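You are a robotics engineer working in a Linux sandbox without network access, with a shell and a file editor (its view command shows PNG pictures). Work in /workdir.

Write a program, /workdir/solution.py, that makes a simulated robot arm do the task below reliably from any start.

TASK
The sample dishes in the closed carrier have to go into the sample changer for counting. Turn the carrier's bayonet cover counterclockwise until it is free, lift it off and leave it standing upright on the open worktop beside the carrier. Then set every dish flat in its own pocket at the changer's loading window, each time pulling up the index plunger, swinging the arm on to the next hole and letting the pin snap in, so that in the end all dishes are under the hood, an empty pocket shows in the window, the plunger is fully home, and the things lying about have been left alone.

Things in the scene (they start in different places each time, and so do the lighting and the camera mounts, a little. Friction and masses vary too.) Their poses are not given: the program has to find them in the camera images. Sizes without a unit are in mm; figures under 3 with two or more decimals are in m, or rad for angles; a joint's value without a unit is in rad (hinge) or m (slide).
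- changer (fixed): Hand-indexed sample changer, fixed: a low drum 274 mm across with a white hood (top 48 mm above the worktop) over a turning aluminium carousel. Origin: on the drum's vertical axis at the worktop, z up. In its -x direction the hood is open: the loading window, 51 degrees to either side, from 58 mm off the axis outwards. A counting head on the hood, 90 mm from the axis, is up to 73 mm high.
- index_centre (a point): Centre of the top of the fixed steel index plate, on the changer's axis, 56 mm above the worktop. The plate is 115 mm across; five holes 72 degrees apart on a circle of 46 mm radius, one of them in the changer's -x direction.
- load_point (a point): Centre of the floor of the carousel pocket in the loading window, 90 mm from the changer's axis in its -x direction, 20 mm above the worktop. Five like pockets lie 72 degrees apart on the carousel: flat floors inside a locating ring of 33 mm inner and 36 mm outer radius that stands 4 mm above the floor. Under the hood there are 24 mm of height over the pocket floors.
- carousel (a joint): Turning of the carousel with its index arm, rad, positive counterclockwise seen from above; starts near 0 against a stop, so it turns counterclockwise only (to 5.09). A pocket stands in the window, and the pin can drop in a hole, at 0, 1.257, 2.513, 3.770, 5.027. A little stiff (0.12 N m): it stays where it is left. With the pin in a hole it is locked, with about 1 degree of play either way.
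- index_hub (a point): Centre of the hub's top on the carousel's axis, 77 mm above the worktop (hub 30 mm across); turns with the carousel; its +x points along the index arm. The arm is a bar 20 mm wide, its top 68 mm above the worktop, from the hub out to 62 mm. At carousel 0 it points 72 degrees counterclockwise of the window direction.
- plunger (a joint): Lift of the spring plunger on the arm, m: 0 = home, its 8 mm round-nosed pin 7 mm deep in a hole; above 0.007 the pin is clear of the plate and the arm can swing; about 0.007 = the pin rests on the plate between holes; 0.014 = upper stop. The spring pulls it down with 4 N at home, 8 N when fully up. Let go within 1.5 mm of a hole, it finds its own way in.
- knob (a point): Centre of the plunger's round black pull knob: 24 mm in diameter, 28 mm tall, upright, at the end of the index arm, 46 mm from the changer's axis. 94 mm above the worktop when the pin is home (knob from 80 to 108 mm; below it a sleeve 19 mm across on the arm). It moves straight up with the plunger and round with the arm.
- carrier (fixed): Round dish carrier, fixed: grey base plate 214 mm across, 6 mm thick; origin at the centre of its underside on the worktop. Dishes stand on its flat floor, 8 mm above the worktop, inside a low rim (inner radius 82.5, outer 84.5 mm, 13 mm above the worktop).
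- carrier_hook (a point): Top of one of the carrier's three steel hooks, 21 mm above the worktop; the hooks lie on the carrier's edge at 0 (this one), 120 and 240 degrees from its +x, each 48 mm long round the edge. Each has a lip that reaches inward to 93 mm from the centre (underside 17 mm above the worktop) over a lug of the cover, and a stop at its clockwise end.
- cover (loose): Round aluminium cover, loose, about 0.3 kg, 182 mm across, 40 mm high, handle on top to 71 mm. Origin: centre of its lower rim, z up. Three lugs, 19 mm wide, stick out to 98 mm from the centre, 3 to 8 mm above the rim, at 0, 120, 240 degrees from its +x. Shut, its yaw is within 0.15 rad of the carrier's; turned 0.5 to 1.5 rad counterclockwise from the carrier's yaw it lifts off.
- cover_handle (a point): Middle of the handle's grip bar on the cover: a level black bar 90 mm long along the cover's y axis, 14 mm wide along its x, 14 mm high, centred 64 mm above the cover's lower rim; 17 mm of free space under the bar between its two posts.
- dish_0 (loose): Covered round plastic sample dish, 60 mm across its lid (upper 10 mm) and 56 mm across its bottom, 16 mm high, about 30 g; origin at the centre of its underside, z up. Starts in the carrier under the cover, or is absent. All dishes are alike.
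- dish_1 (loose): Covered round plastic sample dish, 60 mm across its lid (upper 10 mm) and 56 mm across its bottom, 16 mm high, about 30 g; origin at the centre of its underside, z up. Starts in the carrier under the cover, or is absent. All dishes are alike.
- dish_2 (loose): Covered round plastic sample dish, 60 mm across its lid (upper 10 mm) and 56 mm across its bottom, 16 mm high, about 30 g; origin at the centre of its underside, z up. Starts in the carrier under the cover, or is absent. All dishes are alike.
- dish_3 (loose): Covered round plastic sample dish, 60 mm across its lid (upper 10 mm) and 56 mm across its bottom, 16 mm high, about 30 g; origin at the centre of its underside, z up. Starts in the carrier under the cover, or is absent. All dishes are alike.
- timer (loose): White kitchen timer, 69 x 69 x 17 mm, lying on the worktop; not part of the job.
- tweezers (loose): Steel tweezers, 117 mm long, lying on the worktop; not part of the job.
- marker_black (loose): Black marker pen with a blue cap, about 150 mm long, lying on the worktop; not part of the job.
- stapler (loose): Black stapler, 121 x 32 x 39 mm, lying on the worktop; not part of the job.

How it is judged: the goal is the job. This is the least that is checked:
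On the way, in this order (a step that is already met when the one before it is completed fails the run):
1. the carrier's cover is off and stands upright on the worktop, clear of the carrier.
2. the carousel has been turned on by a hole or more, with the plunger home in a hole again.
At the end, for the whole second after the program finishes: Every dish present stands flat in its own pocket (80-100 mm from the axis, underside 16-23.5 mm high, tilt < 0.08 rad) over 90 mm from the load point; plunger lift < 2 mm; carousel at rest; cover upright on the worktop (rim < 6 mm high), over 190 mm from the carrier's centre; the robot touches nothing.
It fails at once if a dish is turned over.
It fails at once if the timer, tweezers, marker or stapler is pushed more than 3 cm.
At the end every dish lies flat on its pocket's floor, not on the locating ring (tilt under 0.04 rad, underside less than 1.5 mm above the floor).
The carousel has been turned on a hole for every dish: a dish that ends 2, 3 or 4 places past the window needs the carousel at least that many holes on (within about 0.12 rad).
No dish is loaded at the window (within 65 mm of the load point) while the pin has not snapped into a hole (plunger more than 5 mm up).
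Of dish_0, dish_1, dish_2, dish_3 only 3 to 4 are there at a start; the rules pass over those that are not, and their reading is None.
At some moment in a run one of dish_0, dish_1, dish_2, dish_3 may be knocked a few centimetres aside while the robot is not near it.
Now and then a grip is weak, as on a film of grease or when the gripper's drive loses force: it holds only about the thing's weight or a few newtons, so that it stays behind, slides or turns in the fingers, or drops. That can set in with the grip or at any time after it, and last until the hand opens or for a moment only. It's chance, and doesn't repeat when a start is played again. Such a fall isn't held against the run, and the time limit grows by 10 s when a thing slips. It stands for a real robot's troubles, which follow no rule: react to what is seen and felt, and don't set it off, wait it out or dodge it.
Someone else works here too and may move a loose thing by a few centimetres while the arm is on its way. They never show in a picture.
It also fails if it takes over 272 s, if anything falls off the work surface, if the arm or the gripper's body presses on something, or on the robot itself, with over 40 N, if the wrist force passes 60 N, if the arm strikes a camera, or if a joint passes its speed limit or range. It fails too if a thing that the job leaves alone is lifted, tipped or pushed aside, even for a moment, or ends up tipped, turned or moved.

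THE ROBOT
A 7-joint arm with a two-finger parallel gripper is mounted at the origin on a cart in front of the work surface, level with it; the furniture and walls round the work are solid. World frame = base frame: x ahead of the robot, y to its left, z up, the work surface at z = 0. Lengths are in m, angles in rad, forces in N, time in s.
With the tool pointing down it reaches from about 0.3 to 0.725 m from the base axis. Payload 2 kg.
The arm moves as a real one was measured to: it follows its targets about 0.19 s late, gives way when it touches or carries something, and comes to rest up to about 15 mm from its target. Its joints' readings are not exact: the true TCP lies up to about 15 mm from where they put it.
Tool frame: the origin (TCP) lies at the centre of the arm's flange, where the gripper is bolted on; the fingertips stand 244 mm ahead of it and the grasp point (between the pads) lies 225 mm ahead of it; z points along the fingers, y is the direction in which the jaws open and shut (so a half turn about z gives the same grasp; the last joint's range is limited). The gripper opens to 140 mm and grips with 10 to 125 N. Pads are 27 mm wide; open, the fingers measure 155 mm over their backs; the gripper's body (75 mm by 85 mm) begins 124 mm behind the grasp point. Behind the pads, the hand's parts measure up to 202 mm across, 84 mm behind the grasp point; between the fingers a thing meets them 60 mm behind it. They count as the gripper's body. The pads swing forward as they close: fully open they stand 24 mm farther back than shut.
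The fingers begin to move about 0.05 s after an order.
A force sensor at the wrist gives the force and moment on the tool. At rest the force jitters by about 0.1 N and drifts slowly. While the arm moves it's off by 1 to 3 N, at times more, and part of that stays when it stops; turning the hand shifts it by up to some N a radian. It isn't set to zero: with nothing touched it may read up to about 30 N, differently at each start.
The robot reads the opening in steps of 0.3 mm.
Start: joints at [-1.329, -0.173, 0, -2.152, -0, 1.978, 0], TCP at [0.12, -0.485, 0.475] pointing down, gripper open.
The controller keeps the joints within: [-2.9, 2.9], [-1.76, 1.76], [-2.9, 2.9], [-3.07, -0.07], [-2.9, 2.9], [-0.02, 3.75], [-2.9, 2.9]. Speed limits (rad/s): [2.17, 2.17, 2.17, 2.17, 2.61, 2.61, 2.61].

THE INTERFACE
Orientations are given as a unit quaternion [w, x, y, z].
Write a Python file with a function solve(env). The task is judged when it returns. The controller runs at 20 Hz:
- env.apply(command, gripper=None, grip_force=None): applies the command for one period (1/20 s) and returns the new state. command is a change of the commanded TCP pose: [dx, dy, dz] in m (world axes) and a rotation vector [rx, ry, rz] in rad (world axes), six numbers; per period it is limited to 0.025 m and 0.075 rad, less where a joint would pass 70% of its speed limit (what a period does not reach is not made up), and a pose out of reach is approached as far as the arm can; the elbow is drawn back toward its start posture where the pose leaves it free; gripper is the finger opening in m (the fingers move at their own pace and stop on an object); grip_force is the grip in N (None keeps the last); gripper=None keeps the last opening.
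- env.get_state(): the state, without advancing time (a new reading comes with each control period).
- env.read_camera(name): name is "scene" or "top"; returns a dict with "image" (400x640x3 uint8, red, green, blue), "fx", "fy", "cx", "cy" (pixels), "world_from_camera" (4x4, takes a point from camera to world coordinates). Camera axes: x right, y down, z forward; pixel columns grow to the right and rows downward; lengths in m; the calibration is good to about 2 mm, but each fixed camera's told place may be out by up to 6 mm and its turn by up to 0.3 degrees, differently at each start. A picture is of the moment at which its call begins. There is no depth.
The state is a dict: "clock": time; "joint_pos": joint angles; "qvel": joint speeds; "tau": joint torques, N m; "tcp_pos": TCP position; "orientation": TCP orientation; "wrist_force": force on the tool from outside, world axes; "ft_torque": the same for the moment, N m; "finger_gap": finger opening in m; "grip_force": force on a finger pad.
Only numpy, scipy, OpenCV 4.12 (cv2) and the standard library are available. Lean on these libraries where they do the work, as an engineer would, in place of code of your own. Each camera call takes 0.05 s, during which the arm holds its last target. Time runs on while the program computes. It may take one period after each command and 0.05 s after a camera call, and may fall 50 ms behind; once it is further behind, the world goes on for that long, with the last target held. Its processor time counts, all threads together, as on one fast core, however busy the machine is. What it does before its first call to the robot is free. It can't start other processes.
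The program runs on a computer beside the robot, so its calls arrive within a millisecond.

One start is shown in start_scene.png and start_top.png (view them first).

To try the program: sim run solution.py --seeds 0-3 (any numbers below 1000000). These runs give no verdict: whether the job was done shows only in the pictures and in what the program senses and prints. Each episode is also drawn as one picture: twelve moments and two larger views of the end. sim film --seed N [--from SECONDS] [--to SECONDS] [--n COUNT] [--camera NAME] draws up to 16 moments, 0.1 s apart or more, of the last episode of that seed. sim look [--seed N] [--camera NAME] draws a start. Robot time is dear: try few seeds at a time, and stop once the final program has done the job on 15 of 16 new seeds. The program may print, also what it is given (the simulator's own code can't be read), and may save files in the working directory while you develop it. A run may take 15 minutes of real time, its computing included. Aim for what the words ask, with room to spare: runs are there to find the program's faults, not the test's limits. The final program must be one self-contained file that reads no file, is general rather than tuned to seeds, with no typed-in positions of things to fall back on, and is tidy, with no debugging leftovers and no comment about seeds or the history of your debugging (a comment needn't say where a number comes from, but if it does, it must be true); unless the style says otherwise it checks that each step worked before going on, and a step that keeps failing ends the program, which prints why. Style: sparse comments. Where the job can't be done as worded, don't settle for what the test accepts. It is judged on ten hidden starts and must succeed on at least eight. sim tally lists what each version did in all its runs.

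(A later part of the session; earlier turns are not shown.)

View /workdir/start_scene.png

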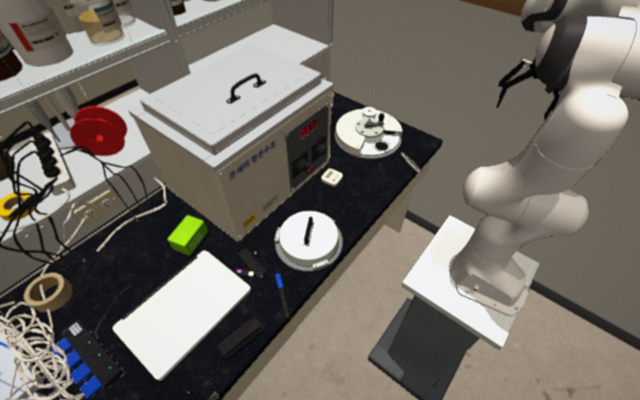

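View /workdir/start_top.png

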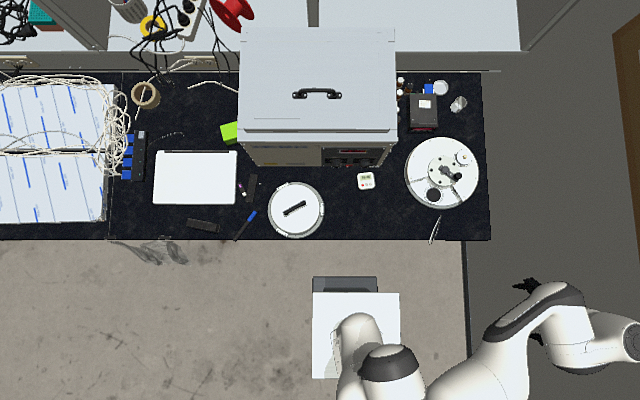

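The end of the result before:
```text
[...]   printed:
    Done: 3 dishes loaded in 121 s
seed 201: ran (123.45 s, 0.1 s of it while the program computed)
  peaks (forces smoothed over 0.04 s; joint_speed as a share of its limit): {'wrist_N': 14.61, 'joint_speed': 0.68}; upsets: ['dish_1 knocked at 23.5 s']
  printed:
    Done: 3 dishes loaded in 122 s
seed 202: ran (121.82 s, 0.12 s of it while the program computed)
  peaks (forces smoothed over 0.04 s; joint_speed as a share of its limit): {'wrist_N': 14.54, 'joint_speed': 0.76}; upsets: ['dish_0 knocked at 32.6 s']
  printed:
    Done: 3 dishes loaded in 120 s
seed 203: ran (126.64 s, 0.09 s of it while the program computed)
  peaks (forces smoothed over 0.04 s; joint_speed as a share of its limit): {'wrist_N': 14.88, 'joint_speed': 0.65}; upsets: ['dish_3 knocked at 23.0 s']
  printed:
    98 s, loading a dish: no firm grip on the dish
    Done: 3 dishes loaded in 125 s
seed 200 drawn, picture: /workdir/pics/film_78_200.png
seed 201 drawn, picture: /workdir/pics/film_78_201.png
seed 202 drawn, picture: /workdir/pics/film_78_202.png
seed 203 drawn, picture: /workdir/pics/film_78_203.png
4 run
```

```bash
cd /workdir && cat > ends.py <<'E'
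import sys,glob,cv2,numpy as np
o=[]
for s in sys.argv[1:]:
    f=max(glob.glob('pics/film_*_%s.png'%s),key=lambda f:int(f.split('_')[1]));im=cv2.imread(f)
    top=im[675:,:600][130:300,150:520]; 
    top=cv2.resize(top,None,fx=2.2,fy=2.2,interpolation=cv2.INTER_CUBIC);cv2.putText(top,s,(5,25),0,.9,(0,255,255),2);o.append(top)
if len(o)%2:o.append(o[0]*0)
cv2.imwrite('a.png',np.vstack([np.hstack(o[i:i+2]) for i in range(0,len(o),2)]))
E
python3 ends.py 200 201 202 203
```

View /workdir/a.png

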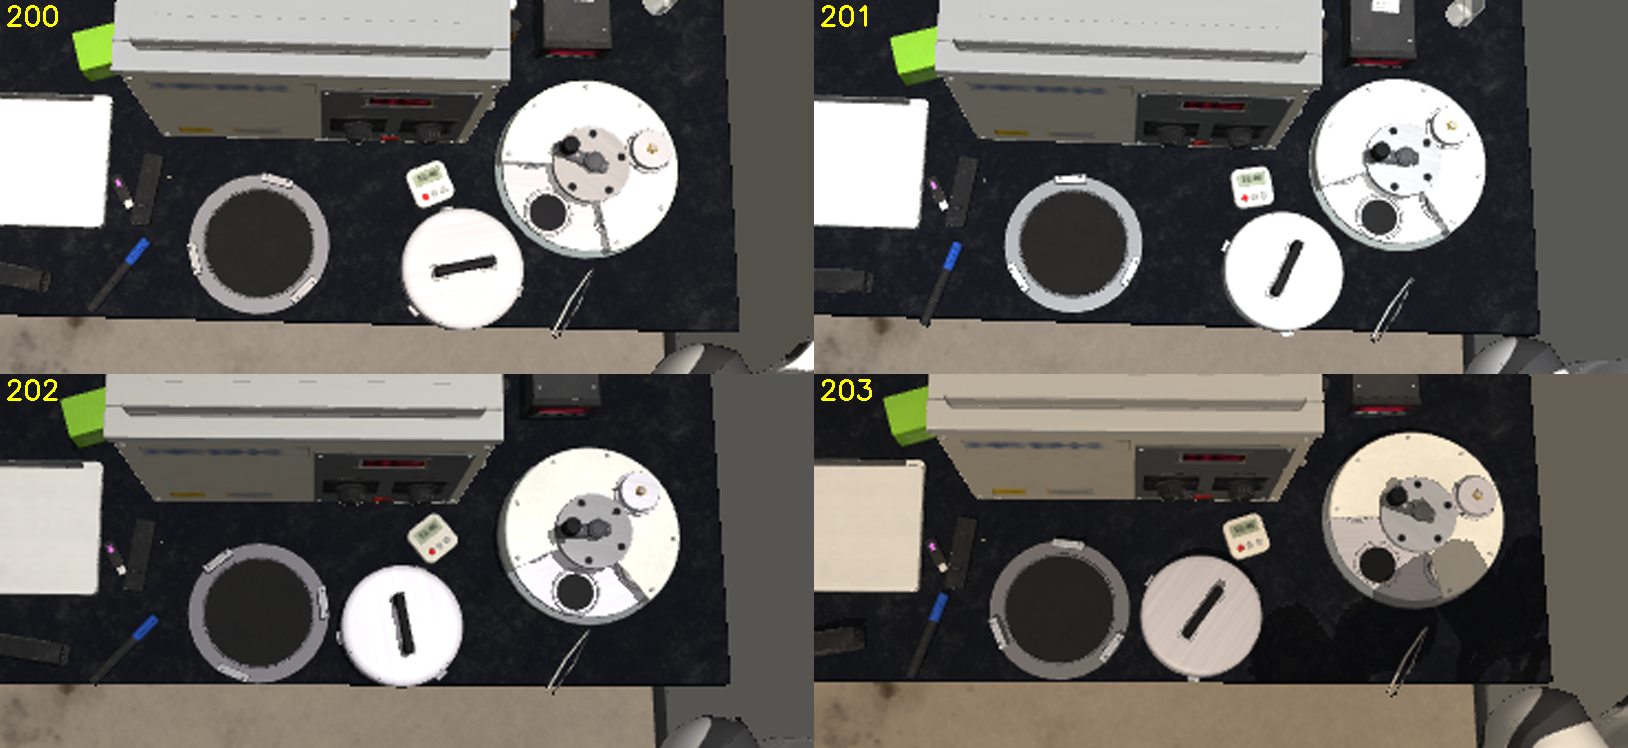

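```bash
cd /workdir && sim run solution.py --seeds 204-207 && python3 ends.py 204 205 206 207
```

View /workdir/a.png

```text
seed 204: ran (146.32 s, 0.12 s of it while the program computed)
  peaks (forces smoothed over 0.04 s; joint_speed as a share of its limit): {'wrist_N': 14.23, 'joint_speed': 0.64}; upsets: ['dish_0 knocked at 24.7 s']
  printed:
    Done: 4 dishes loaded in 145 s
seed 205: ran (121.72 s, 0.12 s of it while the program computed)
  peaks (forces smoothed over 0.04 s; joint_speed as a share of its limit): {'wrist_N': 14.38, 'joint_speed': 0.62}; upsets: ['dish_0 knocked at 24.3 s']
  printed:
    Done: 3 dishes loaded in 120 s
seed 206: ran (125.85 s, 0.1 s of it while the program computed)
  peaks (forces smoothed over 0.04 s; joint_speed as a share of its limit): {'wrist_N': 14.79, 'joint_speed': 0.74}; upsets: ['dish_2 knocked at 58.0 s']
  printed:
    74 s, loading a dish: no firm grip on the dish
    Done: 3 dishes loaded in 124 s
seed 207: ran (148.44 s, 0.09 s of it while the program computed)
  peaks (forces smoothed over 0.04 s; joint_speed as a share of its limit): {'wrist_N': 13.56, 'joint_speed': 0.65}; upsets: ['dish_2 knocked at 44.6 s']
  printed:
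    Done: 4 dishes loaded in 147 s
seed 204 drawn, picture: /workdir/pics/film_82_204.png
seed 205 drawn, picture: /workdir/pics/film_82_205.png
seed 206 drawn, picture: /workdir/pics/film_82_206.png
seed 207 drawn, picture: /workdir/pics/film_82_207.png
4 run
```

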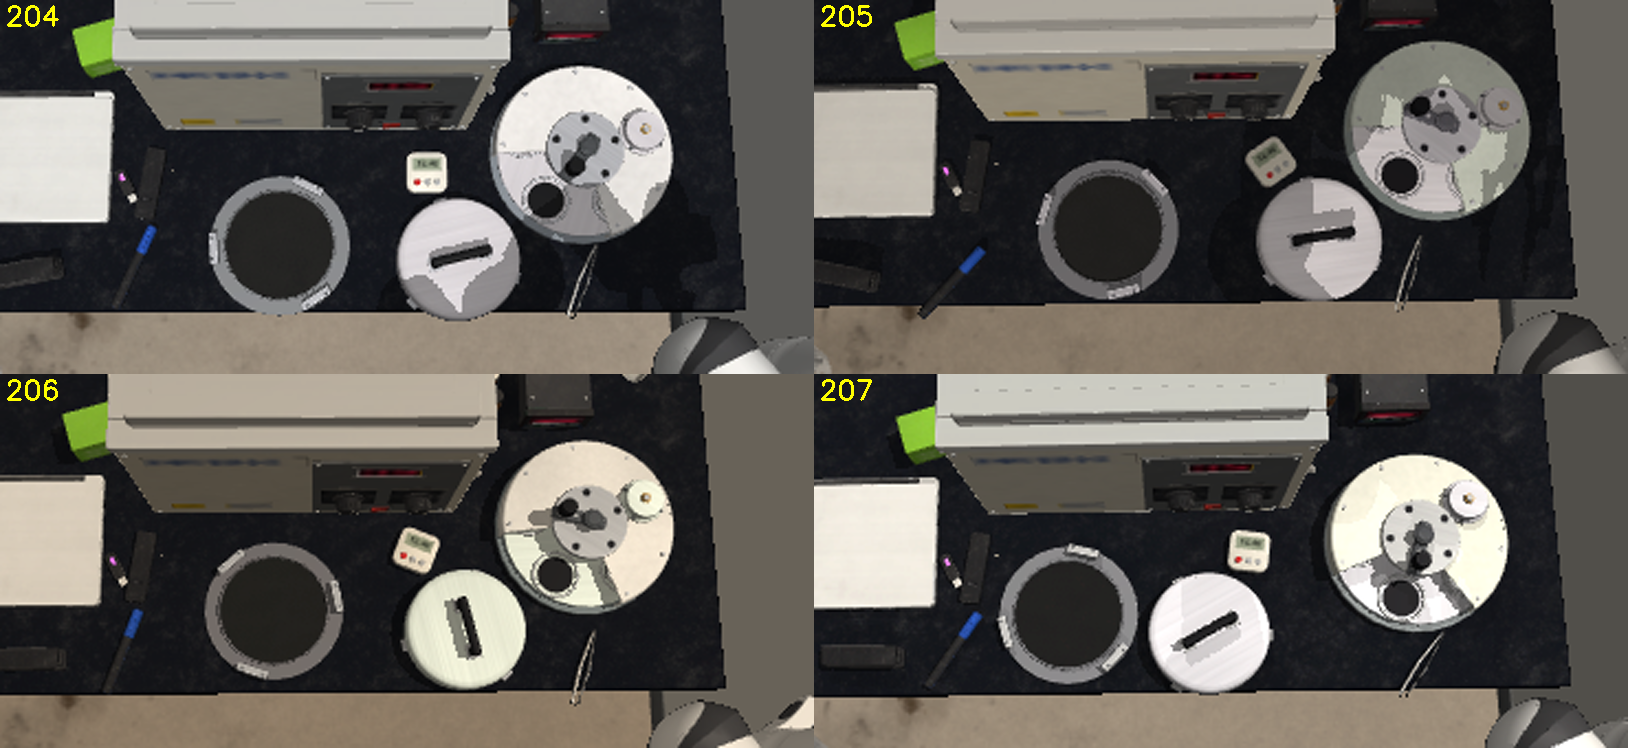

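```bash
cd /workdir && sim run solution.py --seeds 208-211 && python3 ends.py 208 209 210 211; sim tally | tail -20
```

View /workdir/a.png

```text
seed 208: ran (169.77 s, 0.12 s of it while the program computed)
  peaks (forces smoothed over 0.04 s; joint_speed as a share of its limit): {'wrist_N': 14.48, 'joint_speed': 0.75}; upsets: ['dish_0 knocked at 30.3 s']
  printed:
    46 s, loading a dish: the dish has been moved
    64 s, loading a dish: the dish does not sit on the pocket's floor
    Done: 4 dishes loaded in 168 s
seed 209: ran (143.34 s, 0.09 s of it while the program computed)
  peaks (forces smoothed over 0.04 s; joint_speed as a share of its limit): {'wrist_N': 14.49, 'joint_speed': 0.64}
  printed:
    Done: 4 dishes loaded in 142 s
seed 210: ran (128.71 s, 0.11 s of it while the program computed)
  peaks (forces smoothed over 0.04 s; joint_speed as a share of its limit): {'wrist_N': 14.52, 'joint_speed': 0.74}; upsets: ['dish_1 knocked at 41.0 s']
  printed:
    74 s, loading a dish: no firm grip on the dish
    Done: 3 dishes loaded in 127 s
seed 211: ran (120.46 s, 0.11 s of it while the program computed)
  peaks (forces smoothed over 0.04 s; joint_speed as a share of its limit): {'wrist_N': 14.84, 'joint_speed': 0.74}; upsets: ['dish_2 knocked at 27.2 s']
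  printed:
    Done: 3 dishes loaded in 119 s
seed 208 drawn, picture: /workdir/pics/film_86_208.png
seed 209 drawn, picture: /workdir/pics/film_86_209.png
seed 210 drawn, picture: /workdir/pics/film_86_210.png
seed 211 drawn, picture: /workdir/pics/film_86_211.png
4 run
versions 1-6: 57 runs
version 7, x.py: 3 runs, on seeds 2-4; peak wrist force 16 N, highest fall 0 mm, largest shift of a thing to be left alone 0 mm
version 8, x.py: 1 runs, on seeds 5; peak wrist force 15 N, highest fall 0 mm, largest shift of a thing to be left alone 0 mm
version 9, x1.py: 1 runs, on seeds 6; peak wrist force 21 N, highest fall 9 mm, largest shift of a thing to be left alone 0 mm
version 10, x2.py: 1 runs, on seeds 7; peak wrist force 17 N, highest fall 37 mm, largest shift of a thing to be left alone 0 mm
version 11, x1.py: 1 runs, on seeds 6; peak wrist force 14 N, highest fall 51 mm, largest shift of a thing to be left alone 0 mm
version 12, x2.py: 1 runs, on seeds 7; peak wrist force 16 N, highest fall 44 mm, largest shift of a thing to be left alone 0 mm
version 13, x.py: 1 runs, on seeds 8; peak wrist force 11 N, highest fall 0 mm, largest shift of a thing to be left alone 0 mm
version 14, x.py: 1 runs, on seeds 8; peak wrist force 11 N, highest fall 0 mm, largest shift of a thing to be left alone 0 mm
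version 15, x.py: 1 runs, on seeds 8; peak wrist force 14 N, highest fall 0 mm, largest shift of a thing to be left alone 0 mm
version 16, x.py: 4 runs, on seeds 20-23; peak wrist force 14 N, highest fall 0 mm, largest shift of a thing to be left alone 0 mm
version 17, x.py: 2 runs, on seeds 20,23; peak wrist force 17 N, highest fall 0 mm, largest shift of a thing to be left alone 0 mm
version 18, solution.py as it stands: 12 runs, on seeds 200-211; peak wrist force 15 N, highest fall 0 mm, largest shift of a thing to be left alone 0 mm
```

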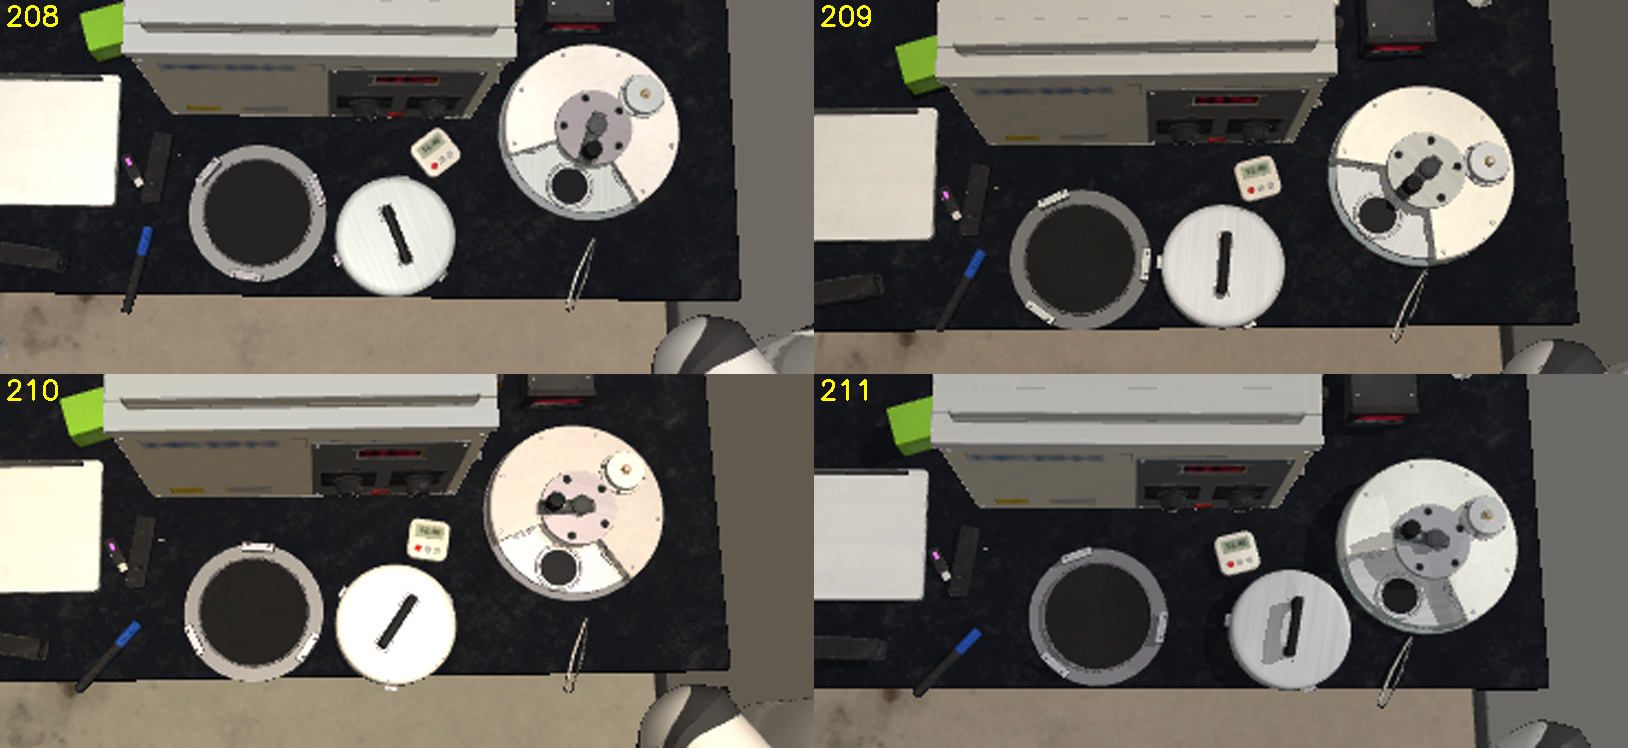

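```bash
cd /workdir && sim run solution.py --seeds 212-215 && python3 ends.py 212 213 214 215; sim tally | tail -1
```

View /workdir/a.png

```bash
cd /workdir && sim film --seed 208 --from 44 --to 80 --n 16 --camera top
```

```text
seed 212: ran (166.23 s, 0.13 s of it while the program computed)
  peaks (forces smoothed over 0.04 s; joint_speed as a share of its limit): {'wrist_N': 14.82, 'joint_speed': 0.5}
  printed:
    28 s, taking the cover off: the cover did not come down flat on the worktop
    Done: 4 dishes loaded in 165 s
seed 213: ran (121.99 s, 0.09 s of it while the program computed)
  peaks (forces smoothed over 0.04 s; joint_speed as a share of its limit): {'wrist_N': 13.95, 'joint_speed': 0.65}
  printed:
    Done: 3 dishes loaded in 121 s
seed 214: ran (162.27 s, 0.12 s of it while the program computed)
  peaks (forces smoothed over 0.04 s; joint_speed as a share of its limit): {'wrist_N': 16.42, 'joint_speed': 0.48}; upsets: ['dish_3 knocked at 24.5 s']
  printed:
    23 s, taking the cover off: it slipped out of the fingers
    Done: 4 dishes loaded in 161 s
seed 215: ran (153.41 s, 0.11 s of it while the program computed)
  peaks (forces smoothed over 0.04 s; joint_speed as a share of its limit): {'wrist_N': 14.36, 'joint_speed': 0.75}; upsets: ['dish_1 knocked at 53.6 s']
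  printed:
    19 s, taking the cover off: no firm grip on the handle
    31 s, taking the cover off: no firm grip on the handle
    Done: 3 dishes loaded in 152 s
seed 212 drawn, picture: /workdir/pics/film_90_212.png
seed 213 drawn, picture: /workdir/pics/film_90_213.png
seed 214 drawn, picture: /workdir/pics/film_90_214.png
seed 215 drawn, picture: /workdir/pics/film_90_215.png
4 run
version 18, solution.py as it stands: 16 runs, on seeds 200-215; peak wrist force 16 N, highest fall 0 mm, largest shift of a thing to be left alone 0 mm
```

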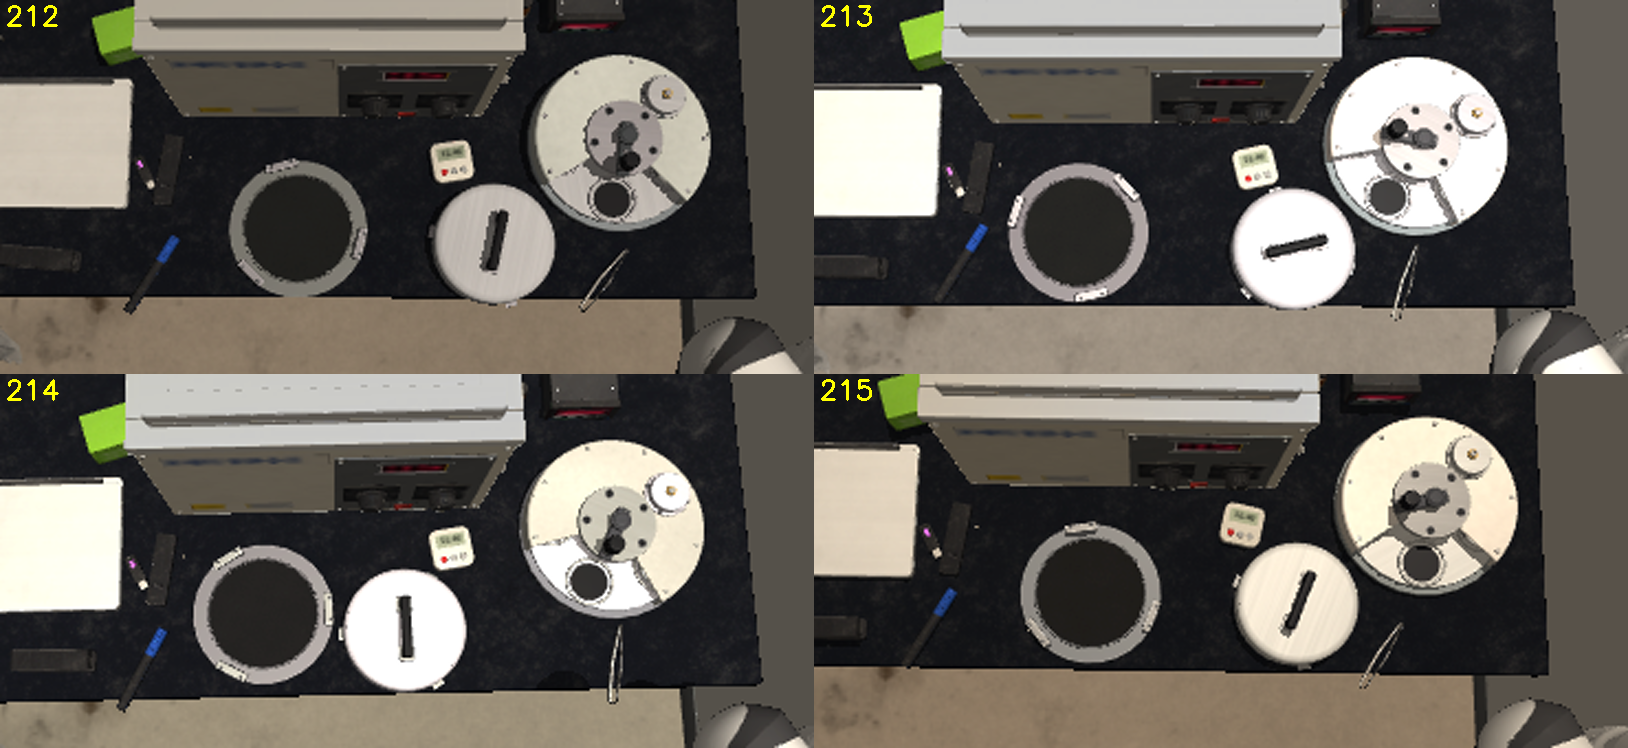

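```text
picture: /workdir/pics/part_0_208.png
```

View /workdir/pics/part_0_208.png

```bash
cd /workdir && sim film --seed 212 --from 21 --to 45 --n 16 --camera scene; ls -t pics | head -2
```

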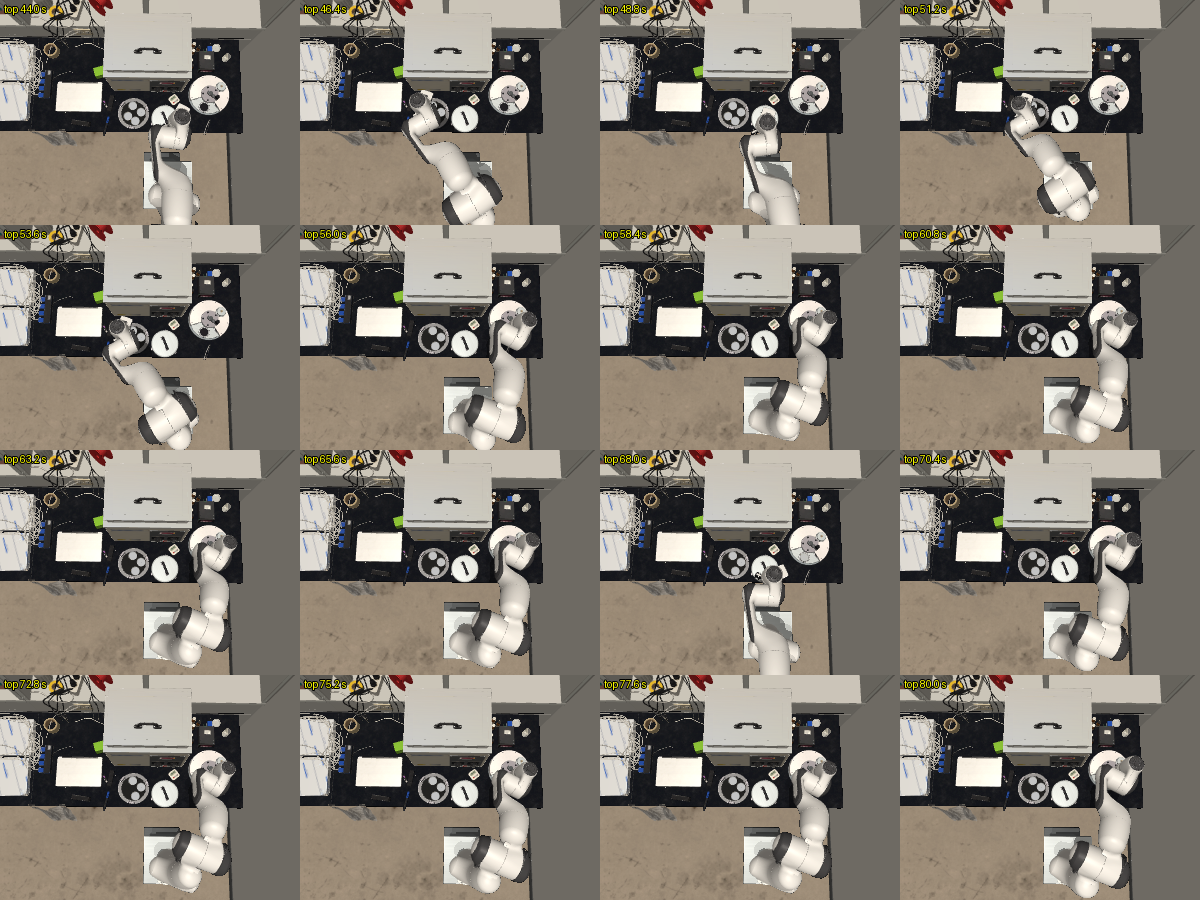

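```text
picture: /workdir/pics/part_1_212.png
part_1_212.png
part_0_208.png
```

View /workdir/pics/part_1_212.png

```bash
cd /workdir && grep -nE "print|seed|open\(['\"]|pickle|TODO" solution.py; sim tally | tail -1
```

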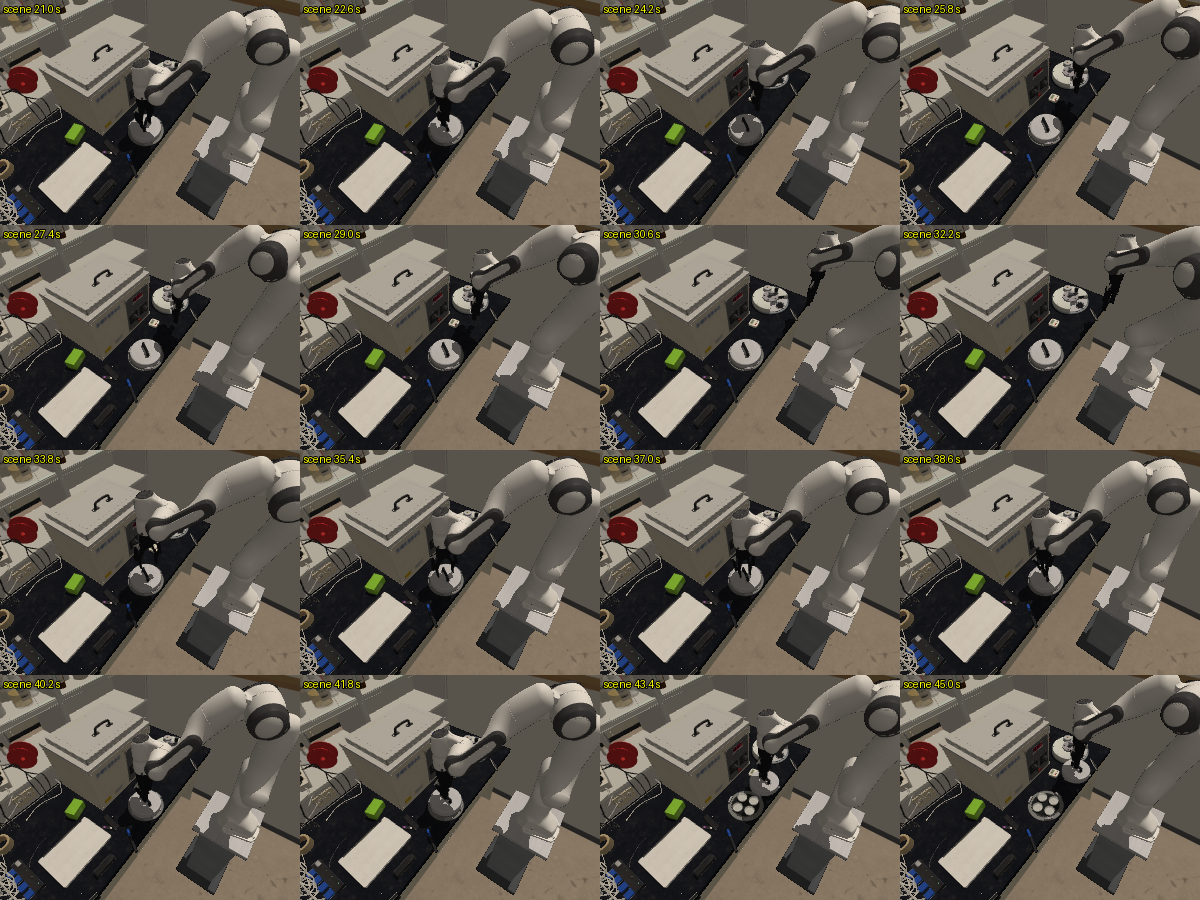

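```text
569:        print(f"Done: {self.holes_done} dishes loaded in {self.arm.state['clock']:.0f} s")
577:                print(f"{self.arm.state['clock']:.0f} s, {name}: {failure}")
942:        print(f"Stopped: {failure}")
version 18, solution.py as it stands: 16 runs, on seeds 200-215; peak wrist force 16 N, highest fall 0 mm, largest shift of a thing to be left alone 0 mm
```

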